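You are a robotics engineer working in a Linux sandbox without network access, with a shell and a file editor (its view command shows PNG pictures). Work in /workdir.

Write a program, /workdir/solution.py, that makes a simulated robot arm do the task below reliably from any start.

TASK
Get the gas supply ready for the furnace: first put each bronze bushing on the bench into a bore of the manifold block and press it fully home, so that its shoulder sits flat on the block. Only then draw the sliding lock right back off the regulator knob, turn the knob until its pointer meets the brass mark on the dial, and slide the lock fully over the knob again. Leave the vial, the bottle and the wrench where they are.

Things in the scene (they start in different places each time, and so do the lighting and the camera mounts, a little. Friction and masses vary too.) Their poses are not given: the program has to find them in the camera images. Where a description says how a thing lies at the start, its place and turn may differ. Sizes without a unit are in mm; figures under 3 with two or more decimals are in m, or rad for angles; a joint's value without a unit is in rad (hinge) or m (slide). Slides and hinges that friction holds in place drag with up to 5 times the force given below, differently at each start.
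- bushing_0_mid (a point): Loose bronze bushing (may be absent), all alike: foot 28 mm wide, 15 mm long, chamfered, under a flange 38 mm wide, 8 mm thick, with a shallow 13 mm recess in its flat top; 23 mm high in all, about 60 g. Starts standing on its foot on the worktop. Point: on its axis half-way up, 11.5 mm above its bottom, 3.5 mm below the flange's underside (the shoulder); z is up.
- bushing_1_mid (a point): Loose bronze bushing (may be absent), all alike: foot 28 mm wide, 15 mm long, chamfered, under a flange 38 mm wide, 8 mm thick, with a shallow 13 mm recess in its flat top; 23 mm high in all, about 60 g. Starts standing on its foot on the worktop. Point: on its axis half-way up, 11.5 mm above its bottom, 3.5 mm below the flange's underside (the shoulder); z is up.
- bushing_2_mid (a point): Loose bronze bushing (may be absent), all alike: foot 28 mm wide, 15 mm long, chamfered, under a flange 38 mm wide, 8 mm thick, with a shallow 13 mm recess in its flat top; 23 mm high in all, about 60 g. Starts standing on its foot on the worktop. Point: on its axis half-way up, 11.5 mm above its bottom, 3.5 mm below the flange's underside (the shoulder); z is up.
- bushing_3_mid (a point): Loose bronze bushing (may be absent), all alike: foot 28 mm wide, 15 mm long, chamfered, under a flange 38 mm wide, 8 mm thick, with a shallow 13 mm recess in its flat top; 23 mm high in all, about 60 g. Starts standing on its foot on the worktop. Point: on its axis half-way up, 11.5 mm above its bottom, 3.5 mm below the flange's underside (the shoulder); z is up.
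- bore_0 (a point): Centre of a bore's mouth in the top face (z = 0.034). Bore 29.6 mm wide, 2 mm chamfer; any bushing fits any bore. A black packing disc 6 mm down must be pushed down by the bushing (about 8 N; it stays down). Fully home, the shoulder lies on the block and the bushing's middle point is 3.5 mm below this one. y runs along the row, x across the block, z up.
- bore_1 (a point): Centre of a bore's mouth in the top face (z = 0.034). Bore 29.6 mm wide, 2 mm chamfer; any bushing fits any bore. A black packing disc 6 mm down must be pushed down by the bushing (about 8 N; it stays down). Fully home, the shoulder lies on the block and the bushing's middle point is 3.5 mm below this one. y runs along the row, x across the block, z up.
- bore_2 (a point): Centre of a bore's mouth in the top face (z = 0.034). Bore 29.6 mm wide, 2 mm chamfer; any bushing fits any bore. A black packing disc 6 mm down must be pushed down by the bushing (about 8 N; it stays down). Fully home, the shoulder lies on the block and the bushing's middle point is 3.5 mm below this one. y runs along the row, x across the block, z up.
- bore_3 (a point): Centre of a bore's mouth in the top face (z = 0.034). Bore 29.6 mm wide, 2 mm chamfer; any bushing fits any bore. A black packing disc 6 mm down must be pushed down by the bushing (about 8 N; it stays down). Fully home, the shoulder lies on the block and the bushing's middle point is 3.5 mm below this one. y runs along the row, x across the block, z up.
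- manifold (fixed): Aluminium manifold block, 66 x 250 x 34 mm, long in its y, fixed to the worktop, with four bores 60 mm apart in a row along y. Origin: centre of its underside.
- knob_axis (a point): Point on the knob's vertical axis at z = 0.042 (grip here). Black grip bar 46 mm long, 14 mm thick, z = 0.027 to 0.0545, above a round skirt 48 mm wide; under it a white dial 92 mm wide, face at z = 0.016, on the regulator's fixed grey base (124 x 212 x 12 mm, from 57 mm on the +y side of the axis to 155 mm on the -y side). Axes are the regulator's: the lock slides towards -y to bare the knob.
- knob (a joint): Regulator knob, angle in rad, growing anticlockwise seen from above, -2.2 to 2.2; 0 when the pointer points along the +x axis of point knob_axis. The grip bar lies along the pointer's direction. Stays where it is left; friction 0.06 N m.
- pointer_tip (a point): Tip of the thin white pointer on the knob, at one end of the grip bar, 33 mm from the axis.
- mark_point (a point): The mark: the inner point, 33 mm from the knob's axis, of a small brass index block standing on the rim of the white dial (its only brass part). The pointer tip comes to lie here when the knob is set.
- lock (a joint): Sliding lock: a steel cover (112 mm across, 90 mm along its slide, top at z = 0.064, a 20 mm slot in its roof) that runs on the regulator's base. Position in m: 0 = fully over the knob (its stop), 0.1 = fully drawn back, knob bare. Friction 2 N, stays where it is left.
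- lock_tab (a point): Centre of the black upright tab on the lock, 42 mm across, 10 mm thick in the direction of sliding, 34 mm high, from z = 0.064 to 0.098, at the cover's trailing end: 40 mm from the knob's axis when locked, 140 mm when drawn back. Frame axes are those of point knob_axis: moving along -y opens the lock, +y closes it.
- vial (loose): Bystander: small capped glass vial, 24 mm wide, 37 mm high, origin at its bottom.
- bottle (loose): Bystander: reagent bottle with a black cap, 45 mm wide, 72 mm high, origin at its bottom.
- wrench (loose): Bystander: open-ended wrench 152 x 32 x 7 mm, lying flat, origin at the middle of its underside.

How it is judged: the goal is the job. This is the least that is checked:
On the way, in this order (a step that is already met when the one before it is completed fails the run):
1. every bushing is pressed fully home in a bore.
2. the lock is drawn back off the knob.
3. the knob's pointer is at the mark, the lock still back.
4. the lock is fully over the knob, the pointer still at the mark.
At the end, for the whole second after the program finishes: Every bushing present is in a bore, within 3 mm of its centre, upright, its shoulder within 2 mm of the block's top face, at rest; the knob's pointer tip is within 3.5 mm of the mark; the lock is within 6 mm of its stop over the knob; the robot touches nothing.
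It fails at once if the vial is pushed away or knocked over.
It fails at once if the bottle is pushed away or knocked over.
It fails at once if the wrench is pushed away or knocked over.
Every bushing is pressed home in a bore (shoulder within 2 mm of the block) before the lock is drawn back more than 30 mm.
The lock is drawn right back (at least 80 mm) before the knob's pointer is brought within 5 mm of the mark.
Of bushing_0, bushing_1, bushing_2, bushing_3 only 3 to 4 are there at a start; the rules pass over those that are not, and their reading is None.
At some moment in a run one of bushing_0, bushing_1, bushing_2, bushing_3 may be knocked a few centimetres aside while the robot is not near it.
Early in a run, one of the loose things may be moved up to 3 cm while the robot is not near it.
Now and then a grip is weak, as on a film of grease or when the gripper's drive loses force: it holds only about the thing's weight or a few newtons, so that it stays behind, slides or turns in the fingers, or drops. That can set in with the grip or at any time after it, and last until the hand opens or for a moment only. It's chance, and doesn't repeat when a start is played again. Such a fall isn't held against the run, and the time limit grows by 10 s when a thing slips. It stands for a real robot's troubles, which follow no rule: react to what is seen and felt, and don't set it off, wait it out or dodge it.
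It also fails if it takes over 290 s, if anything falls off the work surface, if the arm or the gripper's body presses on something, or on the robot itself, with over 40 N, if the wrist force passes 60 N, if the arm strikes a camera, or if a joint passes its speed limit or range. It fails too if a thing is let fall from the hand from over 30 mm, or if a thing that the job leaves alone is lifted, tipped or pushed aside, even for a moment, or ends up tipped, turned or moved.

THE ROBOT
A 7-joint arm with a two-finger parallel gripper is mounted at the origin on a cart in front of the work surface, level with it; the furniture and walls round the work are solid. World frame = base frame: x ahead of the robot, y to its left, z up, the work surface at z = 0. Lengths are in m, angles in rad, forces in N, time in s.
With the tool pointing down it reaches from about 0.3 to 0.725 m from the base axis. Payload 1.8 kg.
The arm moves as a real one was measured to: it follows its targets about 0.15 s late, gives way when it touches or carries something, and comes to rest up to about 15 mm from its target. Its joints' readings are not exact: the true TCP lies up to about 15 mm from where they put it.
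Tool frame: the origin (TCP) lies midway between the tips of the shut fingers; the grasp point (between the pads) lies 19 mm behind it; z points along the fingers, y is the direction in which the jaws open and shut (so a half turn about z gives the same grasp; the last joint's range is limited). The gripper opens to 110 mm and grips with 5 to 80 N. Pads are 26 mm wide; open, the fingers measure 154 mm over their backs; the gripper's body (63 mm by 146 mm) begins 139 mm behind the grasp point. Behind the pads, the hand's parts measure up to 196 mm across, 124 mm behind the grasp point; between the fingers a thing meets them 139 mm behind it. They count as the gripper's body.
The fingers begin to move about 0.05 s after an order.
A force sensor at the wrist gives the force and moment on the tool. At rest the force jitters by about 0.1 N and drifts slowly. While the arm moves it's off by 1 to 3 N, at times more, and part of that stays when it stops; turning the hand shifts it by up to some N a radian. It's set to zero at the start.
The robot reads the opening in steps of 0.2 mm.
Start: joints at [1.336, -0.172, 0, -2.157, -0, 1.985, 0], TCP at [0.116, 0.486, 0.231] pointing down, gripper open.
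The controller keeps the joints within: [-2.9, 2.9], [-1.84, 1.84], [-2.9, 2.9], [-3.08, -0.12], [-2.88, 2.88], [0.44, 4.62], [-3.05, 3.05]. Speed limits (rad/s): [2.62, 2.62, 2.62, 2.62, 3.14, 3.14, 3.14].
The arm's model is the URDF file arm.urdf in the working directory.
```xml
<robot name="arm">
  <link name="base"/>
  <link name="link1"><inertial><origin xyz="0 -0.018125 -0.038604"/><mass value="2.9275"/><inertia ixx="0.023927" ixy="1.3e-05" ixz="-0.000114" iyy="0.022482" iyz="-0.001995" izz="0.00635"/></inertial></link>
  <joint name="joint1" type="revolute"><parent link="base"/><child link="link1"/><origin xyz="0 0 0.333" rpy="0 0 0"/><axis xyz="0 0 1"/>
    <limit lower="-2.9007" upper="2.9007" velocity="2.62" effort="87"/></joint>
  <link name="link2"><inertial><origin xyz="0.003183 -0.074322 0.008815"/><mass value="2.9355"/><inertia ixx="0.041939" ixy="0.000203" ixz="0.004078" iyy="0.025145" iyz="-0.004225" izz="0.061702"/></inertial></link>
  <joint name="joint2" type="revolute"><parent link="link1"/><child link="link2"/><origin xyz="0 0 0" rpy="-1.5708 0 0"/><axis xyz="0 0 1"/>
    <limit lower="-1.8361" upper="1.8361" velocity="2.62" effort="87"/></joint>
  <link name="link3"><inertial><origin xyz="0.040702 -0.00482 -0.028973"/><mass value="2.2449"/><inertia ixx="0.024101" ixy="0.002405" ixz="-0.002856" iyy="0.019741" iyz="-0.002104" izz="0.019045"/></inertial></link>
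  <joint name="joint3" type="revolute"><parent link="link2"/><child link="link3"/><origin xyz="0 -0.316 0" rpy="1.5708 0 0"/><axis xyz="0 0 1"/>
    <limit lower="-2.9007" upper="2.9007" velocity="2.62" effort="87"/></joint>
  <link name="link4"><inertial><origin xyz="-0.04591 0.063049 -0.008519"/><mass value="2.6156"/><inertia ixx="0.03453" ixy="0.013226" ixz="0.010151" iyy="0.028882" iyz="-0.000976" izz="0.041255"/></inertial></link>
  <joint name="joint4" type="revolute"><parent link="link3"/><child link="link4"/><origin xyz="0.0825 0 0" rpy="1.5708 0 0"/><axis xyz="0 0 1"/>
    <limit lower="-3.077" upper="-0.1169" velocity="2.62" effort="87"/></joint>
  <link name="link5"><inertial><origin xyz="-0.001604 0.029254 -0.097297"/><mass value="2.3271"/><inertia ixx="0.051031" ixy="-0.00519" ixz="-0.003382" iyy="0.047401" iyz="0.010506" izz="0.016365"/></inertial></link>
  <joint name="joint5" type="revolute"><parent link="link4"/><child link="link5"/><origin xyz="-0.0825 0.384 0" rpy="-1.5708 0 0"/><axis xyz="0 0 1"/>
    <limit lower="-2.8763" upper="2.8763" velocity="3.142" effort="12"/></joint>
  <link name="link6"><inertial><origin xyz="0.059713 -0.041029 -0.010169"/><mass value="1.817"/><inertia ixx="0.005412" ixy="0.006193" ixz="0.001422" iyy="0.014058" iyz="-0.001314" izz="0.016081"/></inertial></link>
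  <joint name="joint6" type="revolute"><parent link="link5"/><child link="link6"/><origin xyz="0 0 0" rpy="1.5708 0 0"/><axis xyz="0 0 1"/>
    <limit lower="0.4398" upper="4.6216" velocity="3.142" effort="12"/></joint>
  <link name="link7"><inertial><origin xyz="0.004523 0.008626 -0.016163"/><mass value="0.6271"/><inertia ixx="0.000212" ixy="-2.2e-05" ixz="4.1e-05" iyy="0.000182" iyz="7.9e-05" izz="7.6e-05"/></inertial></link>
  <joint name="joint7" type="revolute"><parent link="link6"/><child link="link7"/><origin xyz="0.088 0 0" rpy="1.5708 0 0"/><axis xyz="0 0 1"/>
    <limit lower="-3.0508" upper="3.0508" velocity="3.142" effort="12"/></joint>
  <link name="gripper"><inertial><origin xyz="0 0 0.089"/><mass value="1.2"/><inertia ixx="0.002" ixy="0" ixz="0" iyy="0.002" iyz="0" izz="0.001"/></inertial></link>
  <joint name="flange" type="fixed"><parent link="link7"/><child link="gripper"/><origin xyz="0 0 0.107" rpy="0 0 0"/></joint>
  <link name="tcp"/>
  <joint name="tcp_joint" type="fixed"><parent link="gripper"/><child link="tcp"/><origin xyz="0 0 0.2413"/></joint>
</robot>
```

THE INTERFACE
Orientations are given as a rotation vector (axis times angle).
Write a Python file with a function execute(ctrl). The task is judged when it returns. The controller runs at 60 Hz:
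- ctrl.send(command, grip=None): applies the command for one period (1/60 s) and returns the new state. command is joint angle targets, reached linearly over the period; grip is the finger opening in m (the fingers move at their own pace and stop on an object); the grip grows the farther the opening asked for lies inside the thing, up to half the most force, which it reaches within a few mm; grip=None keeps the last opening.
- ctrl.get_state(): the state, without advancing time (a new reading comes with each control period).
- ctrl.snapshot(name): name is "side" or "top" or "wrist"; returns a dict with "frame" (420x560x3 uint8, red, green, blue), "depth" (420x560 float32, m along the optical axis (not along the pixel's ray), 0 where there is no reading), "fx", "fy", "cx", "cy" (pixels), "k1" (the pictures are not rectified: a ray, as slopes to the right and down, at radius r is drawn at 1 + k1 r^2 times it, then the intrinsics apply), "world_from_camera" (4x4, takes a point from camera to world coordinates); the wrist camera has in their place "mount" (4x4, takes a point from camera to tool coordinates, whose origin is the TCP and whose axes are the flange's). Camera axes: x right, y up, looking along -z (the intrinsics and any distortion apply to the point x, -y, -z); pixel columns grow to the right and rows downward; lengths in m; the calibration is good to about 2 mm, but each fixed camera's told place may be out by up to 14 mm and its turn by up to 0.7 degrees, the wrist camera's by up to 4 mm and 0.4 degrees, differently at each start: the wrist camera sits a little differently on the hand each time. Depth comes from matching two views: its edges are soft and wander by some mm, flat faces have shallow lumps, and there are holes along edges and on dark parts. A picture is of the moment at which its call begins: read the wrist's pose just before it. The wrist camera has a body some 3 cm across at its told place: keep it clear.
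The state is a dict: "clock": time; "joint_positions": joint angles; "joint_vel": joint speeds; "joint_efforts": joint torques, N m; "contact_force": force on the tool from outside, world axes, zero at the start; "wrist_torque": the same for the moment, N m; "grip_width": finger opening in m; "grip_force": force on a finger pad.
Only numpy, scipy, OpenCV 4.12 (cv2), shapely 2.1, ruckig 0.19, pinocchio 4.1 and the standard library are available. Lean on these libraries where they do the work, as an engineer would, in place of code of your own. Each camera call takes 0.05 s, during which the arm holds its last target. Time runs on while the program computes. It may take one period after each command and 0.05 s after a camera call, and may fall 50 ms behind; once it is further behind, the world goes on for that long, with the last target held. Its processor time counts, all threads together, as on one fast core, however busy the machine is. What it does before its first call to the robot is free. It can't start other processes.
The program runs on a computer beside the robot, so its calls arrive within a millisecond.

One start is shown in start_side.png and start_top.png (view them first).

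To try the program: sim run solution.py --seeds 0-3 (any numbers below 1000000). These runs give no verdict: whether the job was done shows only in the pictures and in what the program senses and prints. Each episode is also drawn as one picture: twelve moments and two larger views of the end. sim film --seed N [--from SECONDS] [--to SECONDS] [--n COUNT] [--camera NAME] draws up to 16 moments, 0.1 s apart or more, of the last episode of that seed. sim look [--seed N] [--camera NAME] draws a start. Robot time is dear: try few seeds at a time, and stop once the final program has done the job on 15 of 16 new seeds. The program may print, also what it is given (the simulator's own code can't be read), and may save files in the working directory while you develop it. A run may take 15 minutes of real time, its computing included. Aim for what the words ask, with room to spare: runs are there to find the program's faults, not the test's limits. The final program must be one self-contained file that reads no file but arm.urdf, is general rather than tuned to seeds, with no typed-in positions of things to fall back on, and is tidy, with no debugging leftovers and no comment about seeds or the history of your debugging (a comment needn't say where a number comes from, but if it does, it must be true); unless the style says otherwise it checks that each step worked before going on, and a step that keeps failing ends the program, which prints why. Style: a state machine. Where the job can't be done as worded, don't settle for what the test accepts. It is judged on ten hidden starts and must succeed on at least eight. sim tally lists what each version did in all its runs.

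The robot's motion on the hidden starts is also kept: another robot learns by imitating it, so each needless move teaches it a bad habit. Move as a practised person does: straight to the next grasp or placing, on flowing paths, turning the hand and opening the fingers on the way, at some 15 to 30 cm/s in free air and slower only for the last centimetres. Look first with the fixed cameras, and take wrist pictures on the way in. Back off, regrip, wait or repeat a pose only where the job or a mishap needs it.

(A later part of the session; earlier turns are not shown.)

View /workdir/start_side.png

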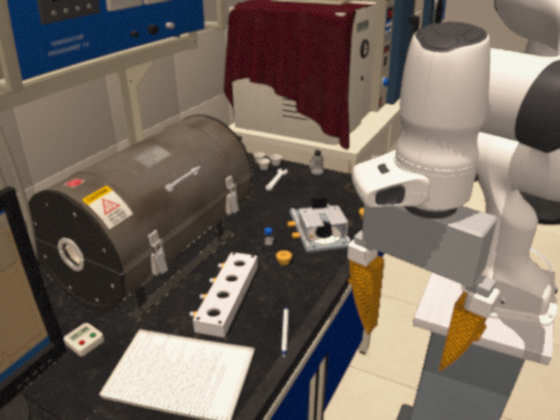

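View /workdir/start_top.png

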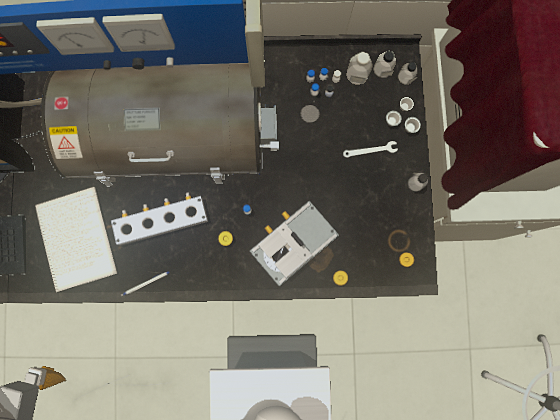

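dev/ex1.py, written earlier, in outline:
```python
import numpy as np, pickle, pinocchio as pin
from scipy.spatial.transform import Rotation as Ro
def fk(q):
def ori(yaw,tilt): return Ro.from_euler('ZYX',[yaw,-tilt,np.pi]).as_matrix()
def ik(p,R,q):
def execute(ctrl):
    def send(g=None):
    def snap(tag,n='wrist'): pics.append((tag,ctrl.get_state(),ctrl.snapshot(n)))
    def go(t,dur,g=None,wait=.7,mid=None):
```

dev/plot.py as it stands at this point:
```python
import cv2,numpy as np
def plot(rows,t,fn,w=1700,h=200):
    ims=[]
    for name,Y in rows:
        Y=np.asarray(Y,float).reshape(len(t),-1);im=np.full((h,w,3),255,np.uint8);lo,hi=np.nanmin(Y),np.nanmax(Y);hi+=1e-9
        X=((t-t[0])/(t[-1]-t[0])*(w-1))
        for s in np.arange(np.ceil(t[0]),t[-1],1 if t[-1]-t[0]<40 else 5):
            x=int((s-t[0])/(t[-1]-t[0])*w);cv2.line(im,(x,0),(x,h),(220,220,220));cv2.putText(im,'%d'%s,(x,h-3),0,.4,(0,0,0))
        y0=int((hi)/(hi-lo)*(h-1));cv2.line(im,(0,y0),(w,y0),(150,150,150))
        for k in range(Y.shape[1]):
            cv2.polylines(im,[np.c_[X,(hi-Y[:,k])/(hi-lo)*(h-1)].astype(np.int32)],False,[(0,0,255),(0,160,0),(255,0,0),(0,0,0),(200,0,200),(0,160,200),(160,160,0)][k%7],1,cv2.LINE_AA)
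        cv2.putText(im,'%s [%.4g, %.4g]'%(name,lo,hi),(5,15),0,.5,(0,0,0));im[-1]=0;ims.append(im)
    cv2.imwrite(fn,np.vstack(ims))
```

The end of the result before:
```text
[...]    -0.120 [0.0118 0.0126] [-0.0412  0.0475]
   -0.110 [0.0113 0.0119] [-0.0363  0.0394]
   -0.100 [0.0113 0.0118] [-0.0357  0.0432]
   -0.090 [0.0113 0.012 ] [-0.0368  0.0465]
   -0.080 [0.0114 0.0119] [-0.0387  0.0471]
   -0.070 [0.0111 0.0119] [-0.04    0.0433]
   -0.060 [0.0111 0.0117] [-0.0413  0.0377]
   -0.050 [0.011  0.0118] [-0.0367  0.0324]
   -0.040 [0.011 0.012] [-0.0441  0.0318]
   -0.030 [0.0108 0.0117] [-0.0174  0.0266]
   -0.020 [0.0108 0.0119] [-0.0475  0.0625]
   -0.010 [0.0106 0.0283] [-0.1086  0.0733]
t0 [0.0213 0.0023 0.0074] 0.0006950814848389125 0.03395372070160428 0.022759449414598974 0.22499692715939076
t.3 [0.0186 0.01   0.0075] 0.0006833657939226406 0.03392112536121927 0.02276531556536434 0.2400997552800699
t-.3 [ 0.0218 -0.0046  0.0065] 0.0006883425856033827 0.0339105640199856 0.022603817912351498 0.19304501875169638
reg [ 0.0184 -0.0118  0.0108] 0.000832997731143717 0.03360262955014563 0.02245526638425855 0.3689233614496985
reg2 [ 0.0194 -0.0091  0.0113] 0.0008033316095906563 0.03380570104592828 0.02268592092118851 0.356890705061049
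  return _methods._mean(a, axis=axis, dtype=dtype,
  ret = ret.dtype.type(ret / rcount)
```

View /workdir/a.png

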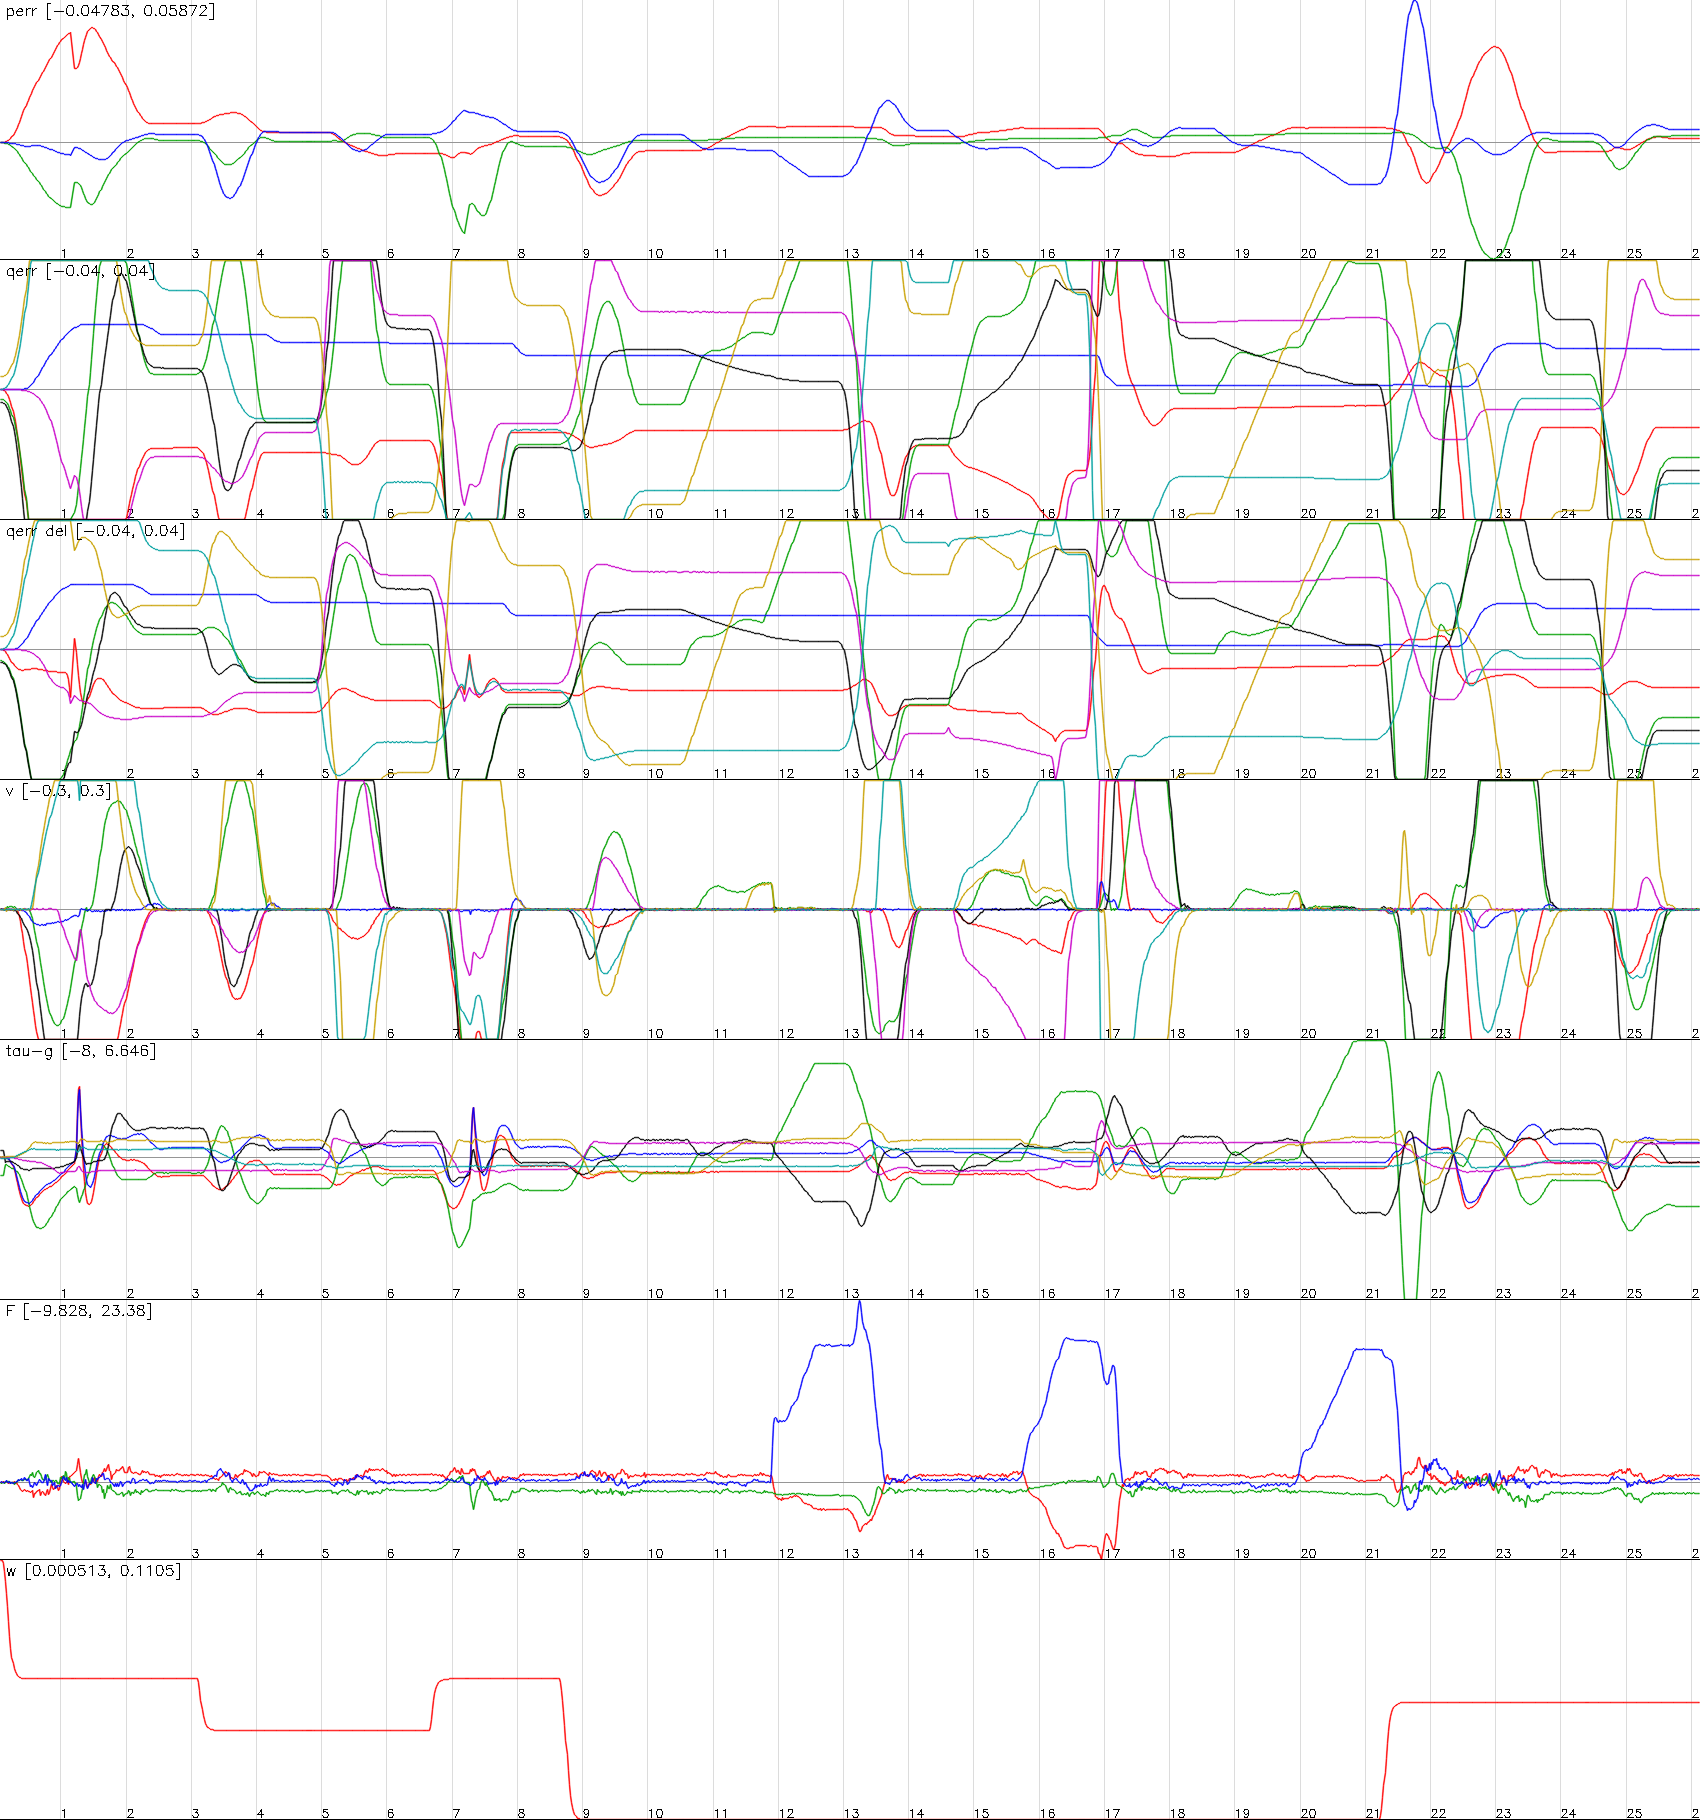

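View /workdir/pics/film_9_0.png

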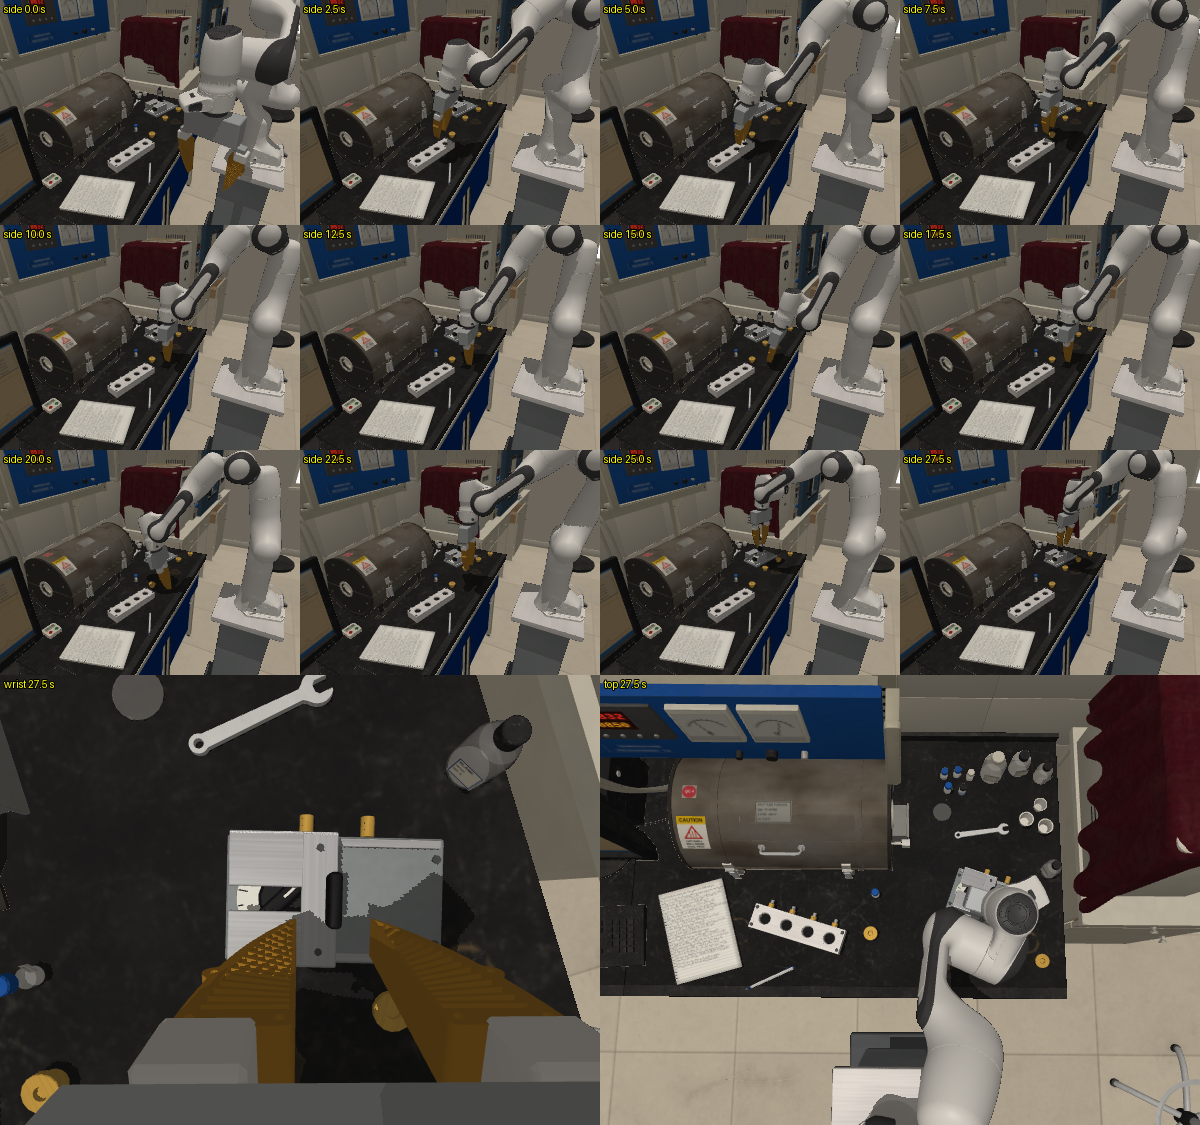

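```bash
cd /workdir; cat > dev/v5.py <<'E'
import pickle,cv2,numpy as np,sys
sys.path.insert(0,'dev')
from ex1 import *;from plot import plot
np.set_printoptions(precision=3,suppress=True,linewidth=160)
log,pics=pickle.load(open('data/ex1.pkl','rb'))
t=np.array([s['clock'] for _,s in log]);qc=np.array([q for q,_ in log]);q=np.array([s['joint_positions'] for _,s in log]);v=np.array([s['joint_vel'] for _,s in log]);tau=np.array([s['joint_efforts'] for _,s in log]);Fo=np.array([s['contact_force'] for _,s in log])
g=np.array([pin.computeGeneralizedGravity(M,D,x).copy() for x in q])
good=np.ones(len(t),bool)
for i in np.where(np.diff(t)>.02)[0]: good[i:i+6]=False
for fr in('link7','gripper','tcp'):
 J=np.array([pin.computeFrameJacobian(M,D,x,M.getFrameId(fr),pin.LOCAL_WORLD_ALIGNED).copy() for x in q])
 for dl in(0,.008,.0167,.025,.033,.05):
  e=np.array([np.interp(t-dl,t,qc[:,j]) for j in range(7)]).T-q
  cols=[]
  for x in(e,-v):
    for j in range(7): c=np.zeros_like(x);c[:,j]=x[:,j];cols.append(c)
    for sl in(slice(0,3),slice(3,6)): cols.append(np.einsum('nij,nik,nk->nj',J[:,sl],J[:,sl],x))
  for j in range(7): c=np.zeros_like(x);c[:,j]=1;cols.append(c)
  A=np.stack([c[good].ravel() for c in cols],1);b=(tau-g)[good].ravel();c=np.linalg.lstsq(A,b,rcond=None)[0];print(fr,dl,np.std(A@c-b).round(4),c.round(1))
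a=np.gradient(v,t,axis=0)
J=np.array([pin.computeFrameJacobian(M,D,x,F,pin.LOCAL_WORLD_ALIGNED).copy() for x in q])
r=tau-np.array([pin.rnea(M,D,*x).copy() for x in zip(q,v,a)])
free=good&(abs(Fo[:,2])<3)
for j in range(7):
    k=free&(abs(v[:,j])>.02)
    A=np.c_[np.sign(v[k,j]),v[k,j],a[k,j],np.ones(k.sum())];c=np.linalg.lstsq(A,r[k,j],rcond=None)[0];print(j,k.sum(),c,np.std(A@c-r[k,j]))
ims=[]
for i in range(8):
    d=pickle.load(open(f'data/s{i}.pkl','rb'));f=d['wrist']['frame'][...,::-1]
    ims.append(cv2.resize(f[215:275,200:430],None,fx=4,fy=4,interpolation=0))
cv2.imwrite('a.png',np.vstack([np.hstack(ims[i:i+2]) for i in range(0,8,2)]))
E
python3 dev/v5.py
```

View /workdir/a.png

```text
link7 0 0.5265 [ 29.6  27.   20.9  17.8  22.2  20.   10.4 392.6   1.8   4.1   6.4 -14.6   4.    3.    3.    1.3  46.7   0.4  -0.   -0.2   0.3   0.1  -0.    0.1  -0.1]
link7 0.008 0.4981 [ 32.8  27.6  20.6  19.6  23.7  20.2  10.5 414.8   3.2   4.5   6.7 -13.2   4.3   3.2   3.    1.3  46.    0.6   0.   -0.2   0.3   0.1  -0.1   0.1  -0.1]
link7 0.0167 0.4658 [ 36.5  28.1  20.5  21.7  25.5  20.4  10.6 440.5   4.8   4.8   6.9 -11.6   4.7   3.3   2.9   1.3  44.9   0.9   0.1  -0.2   0.3   0.1  -0.1   0.1  -0.1]
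link7 0.025 0.4362 [ 40.   28.7  20.5  23.7  27.   20.5  10.5 464.1   6.3   5.1   7.2 -10.1   5.    3.4   2.8   1.3  43.4   1.1   0.1  -0.2   0.3   0.   -0.1   0.1  -0.1]
link7 0.033 0.4077 [ 43.3  29.2  20.6  25.8  28.5  20.6  10.5 487.5   7.9   5.2   7.5  -8.8   5.2   3.4   2.8   1.2  41.7   1.3   0.2  -0.1   0.3   0.   -0.1   0.1  -0.1]
link7 0.05 0.3573 [ 49.4  30.5  21.3  29.9  31.   20.4  10.1 532.5  11.3   5.3   8.   -6.4   5.7   3.3   2.6   1.1  36.3   1.6   0.2  -0.1   0.4   0.   -0.1   0.1  -0.1]
gripper 0 0.4645 [ 18.9  31.3  36.4  11.2  23.2  24.3  11.1 461.5   1.5   3.1   6.2  -9.1   3.    3.2   3.2   1.4  54.7   0.6  -0.2  -0.2   0.1  -0.1   0.    0.   -0.1]
gripper 0.008 0.4265 [ 21.5  31.4  37.1  12.6  24.9  24.7  11.2 492.8   2.8   3.5   6.3  -7.3   3.4   3.4   3.1   1.4  54.7   0.8  -0.2  -0.2   0.1  -0.1   0.    0.   -0.1]
gripper 0.0167 0.3808 [ 24.6  31.3  38.   14.3  26.8  25.   11.3 530.    4.4   3.9   6.3  -5.3   3.7   3.5   3.    1.4  54.4   1.1  -0.1  -0.1   0.1  -0.1  -0.    0.   -0.1]
gripper 0.025 0.3359 [ 27.7  31.2  39.   15.9  28.5  25.3  11.3 565.    5.9   4.2   6.4  -3.5   4.1   3.6   2.9   1.3  53.5   1.3  -0.1  -0.1   0.1  -0.1  -0.    0.   -0.1]
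gripper 0.033 0.2885 [ 30.6  30.8  40.2  17.6  30.2  25.5  11.2 600.7   7.6   4.5   6.4  -1.7   4.4   3.7   2.8   1.3  52.3   1.5  -0.1  -0.1   0.1  -0.2  -0.   -0.   -0.1]
gripper 0.05 0.183 [ 36.2  30.1  43.1  21.2  33.1  25.5  10.8 672.8  11.1   4.9   6.5   1.5   4.9   3.6   2.4   1.2  47.7   1.8  -0.   -0.    0.1  -0.2  -0.   -0.   -0.1]
tcp 0 0.6154 [ 40.   62.3  64.6  17.   20.7  23.   16.8 218.7 -13.7   6.   10.6 -35.1   2.7   3.    2.9   2.   25.6  -1.7  -0.2  -0.3  -0.4  -0.1   0.    0.   -0.1]
tcp 0.008 0.5984 [ 42.6  64.8  65.6  18.5  22.2  23.4  17.5 226.3 -13.7   6.1  10.8 -34.4   2.9   3.1   2.9   2.1  24.8  -1.6  -0.1  -0.3  -0.4  -0.1   0.    0.   -0.1]
tcp 0.0167 0.5808 [ 45.2  67.6  66.8  20.2  23.9  23.8  18.2 234.3 -13.7   6.2  10.9 -33.6   3.2   3.3   2.8   2.1  23.7  -1.5  -0.1  -0.3  -0.4  -0.1   0.    0.   -0.1]
tcp 0.025 0.5661 [ 47.5  70.3  67.9  21.9  25.4  24.1  18.8 240.9 -13.5   6.2  11.  -32.8   3.4   3.4   2.7   2.1  22.4  -1.3  -0.1  -0.3  -0.4  -0.1   0.    0.   -0.1]
tcp 0.033 0.5536 [ 49.3  72.8  69.   23.6  26.9  24.3  19.4 246.5 -13.4   6.1  11.1 -32.1   3.6   3.4   2.5   2.1  20.9  -1.2  -0.1  -0.3  -0.4  -0.1   0.   -0.   -0.1]
tcp 0.05 0.5361 [ 51.5  77.8  71.2  27.2  29.4  24.6  20.3 255.1 -12.9   5.7  11.  -30.7   3.8   3.4   2.2   1.9  17.3  -0.9  -0.1  -0.3  -0.5  -0.1   0.   -0.   -0.1]
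0 519 [ 0.861 -0.543  0.131 -0.071] 0.11915776878340642
1 717 [ 1.252 -0.32   0.312 -1.467] 0.2776869881165236
2 62 [0.631 0.519 0.555 0.1  ] 0.11673866834100939
3 534 [ 0.965 -0.29   0.088  0.565] 0.18310869053663403
4 394 [ 0.785 -0.026  0.036  0.04 ] 0.01753749530930743
5 573 [ 0.949 -0.035  0.016  0.009] 0.0835888374517608
6 488 [ 0.496 -0.039  0.033 -0.01 ] 0.021212773527510383
```

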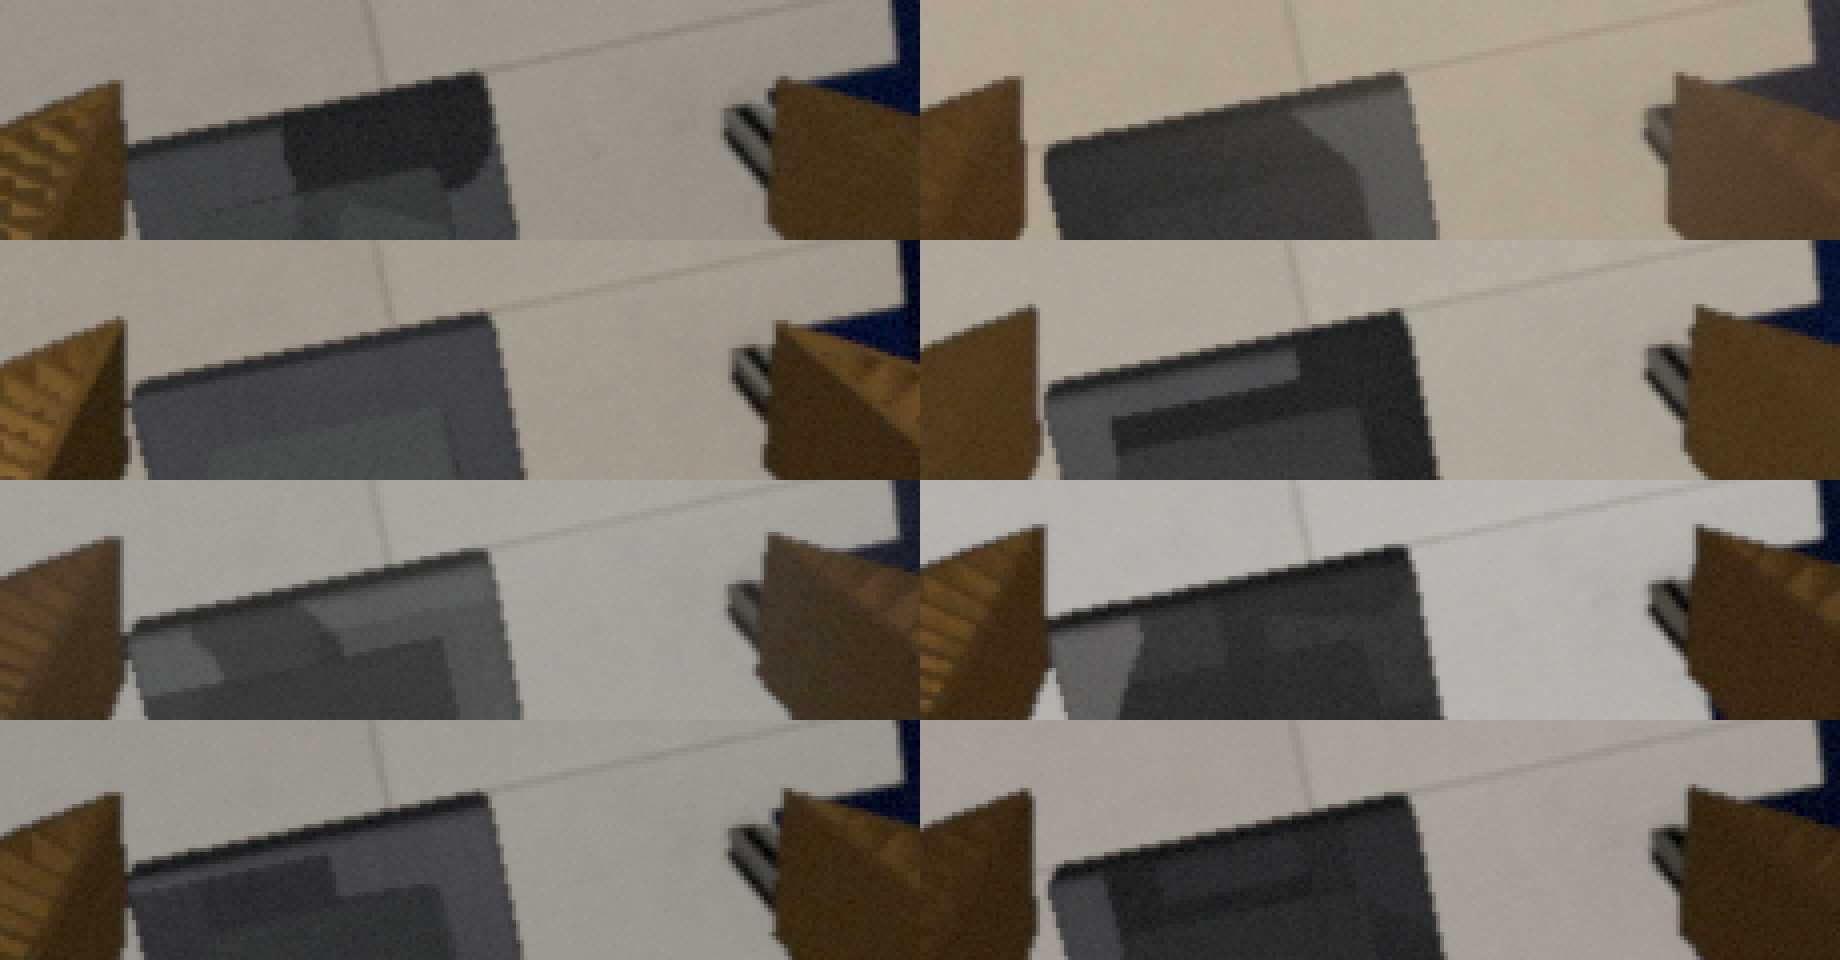

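```bash
cd /workdir; cat > dev/v6.py <<'E'
exec(open('dev/v5.py').read().split("for fr in")[0])
from scipy.signal import lfilter
J=np.array([pin.computeFrameJacobian(M,D,x,M.getFrameId('gripper'),pin.LOCAL_WORLD_ALIGNED).copy() for x in q])
tt=np.arange(0,t[-1],.001)
t2=list(t);q2=list(qc)
for i in np.where(np.diff(t)>.02)[0][::-1]: t2.insert(i+1,t[i+1]-1/60);q2.insert(i+1,qc[i])
q2=np.array(q2);Q=np.array([np.interp(tt,t2,q2[:,j]) for j in range(7)])
for dl,tf in[(.06,0),(.067,0),(.075,0),(.083,0),(.05,.02),(.03,.04),(.02,.05),(0,.07),(0.,.06),(.01,.06)]:
  al=1-np.exp(-.001/max(tf,1e-9));Qf=lfilter([al],[1,al-1],Q-Q[:,:1],axis=1)+Q[:,:1]
  e=np.array([np.interp(t-dl,tt,Qf[j]) for j in range(7)]).T-q
  cols=[]
  for x in(e,-v):
    for j in range(7): c=np.zeros_like(x);c[:,j]=x[:,j];cols.append(c)
    for sl in(slice(0,3),slice(3,6)): cols.append(np.einsum('nij,nik,nk->nj',J[:,sl],J[:,sl],x))
  for j in range(7): c=np.zeros_like(x);c[:,j]=1;cols.append(c)
  A=np.stack([c.ravel() for c in cols],1);b=(tau-g).ravel();c=np.linalg.lstsq(A,b,rcond=None)[0];print(dl,tf,np.std(A@c-b).round(4),c.round(1))
print(tau[0]-g[0],np.std(v[-20:],0),np.std(q[-10:],0)*1e3)
E
python3 dev/v6.py
```

```text
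0.06 0 0.1312 [ 37.1  30.5  44.6  23.4  34.4  25.4  10.5 705.7  12.8   4.7   6.7   2.7   5.1   3.5   2.2   1.1  42.9   1.9  -0.   -0.    0.1  -0.2  -0.   -0.   -0.1]
0.067 0 0.0851 [ 38.7  30.   46.   24.6  35.   25.2  10.2 731.   14.2   4.7   6.7   3.6   5.2   3.3   2.    1.   39.6   2.   -0.   -0.    0.   -0.2  -0.   -0.   -0.1]
0.075 0 0.0496 [ 40.1  29.6  47.6  25.8  35.3  25.    9.9 755.4  15.5   4.6   6.6   4.5   5.3   3.1   1.9   0.9  35.2   2.    0.    0.    0.   -0.2  -0.   -0.1  -0.1]
0.083 0 0.0728 [ 40.4  29.5  49.2  26.7  35.5  24.8   9.5 774.5  16.6   4.4   6.6   5.    5.2   2.8   1.7   0.8  30.3   2.   -0.    0.    0.   -0.3  -0.   -0.1  -0.1]
0.05 0.02 0.0817 [ 39.5  30.2  45.9  24.8  35.   25.2  10.1 734.8  14.3   4.7   6.6   4.1   5.2   3.2   2.    1.   38.    1.9   0.   -0.    0.   -0.2  -0.   -0.   -0.1]
0.03 0.04 0.1145 [ 39.2  31.4  44.3  24.1  34.6  25.4  10.4 717.   13.3   4.5   6.6   4.    5.    3.1   2.    1.   37.    1.8   0.   -0.    0.1  -0.2  -0.   -0.   -0.1]
0.02 0.05 0.1351 [ 38.7  32.4  43.1  23.5  34.3  25.6  10.5 703.1  12.6   4.4   6.6   4.    4.9   3.1   2.    1.   36.2   1.7  -0.   -0.    0.1  -0.2  -0.   -0.   -0.1]
0 0.07 0.1825 [ 37.1  34.7  40.2  22.2  33.5  25.8  10.9 667.   10.8   4.2   6.6   3.7   4.6   3.    2.    1.   34.3   1.5  -0.   -0.1   0.1  -0.2  -0.   -0.   -0.1]
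0.0 0.06 0.2111 [ 35.3  33.8  40.4  21.   32.8  25.8  11.  652.6  10.    4.3   6.7   2.3   4.6   3.2   2.2   1.1  39.7   1.5  -0.   -0.1   0.1  -0.2  -0.   -0.   -0.1]
0.01 0.06 0.1579 [ 38.   33.5  41.8  22.9  34.   25.7  10.7 686.4  11.8   4.3   6.6   3.9   4.8   3.    2.    1.   35.3   1.6  -0.   -0.    0.1  -0.2  -0.   -0.   -0.1]
[-0.002 -1.017 -0.022  0.416  0.005  0.031 -0.054] [0.001 0.001 0.001 0.001 0.001 0.001 0.001] [0.007 0.007 0.005 0.007 0.009 0.004 0.006]
```

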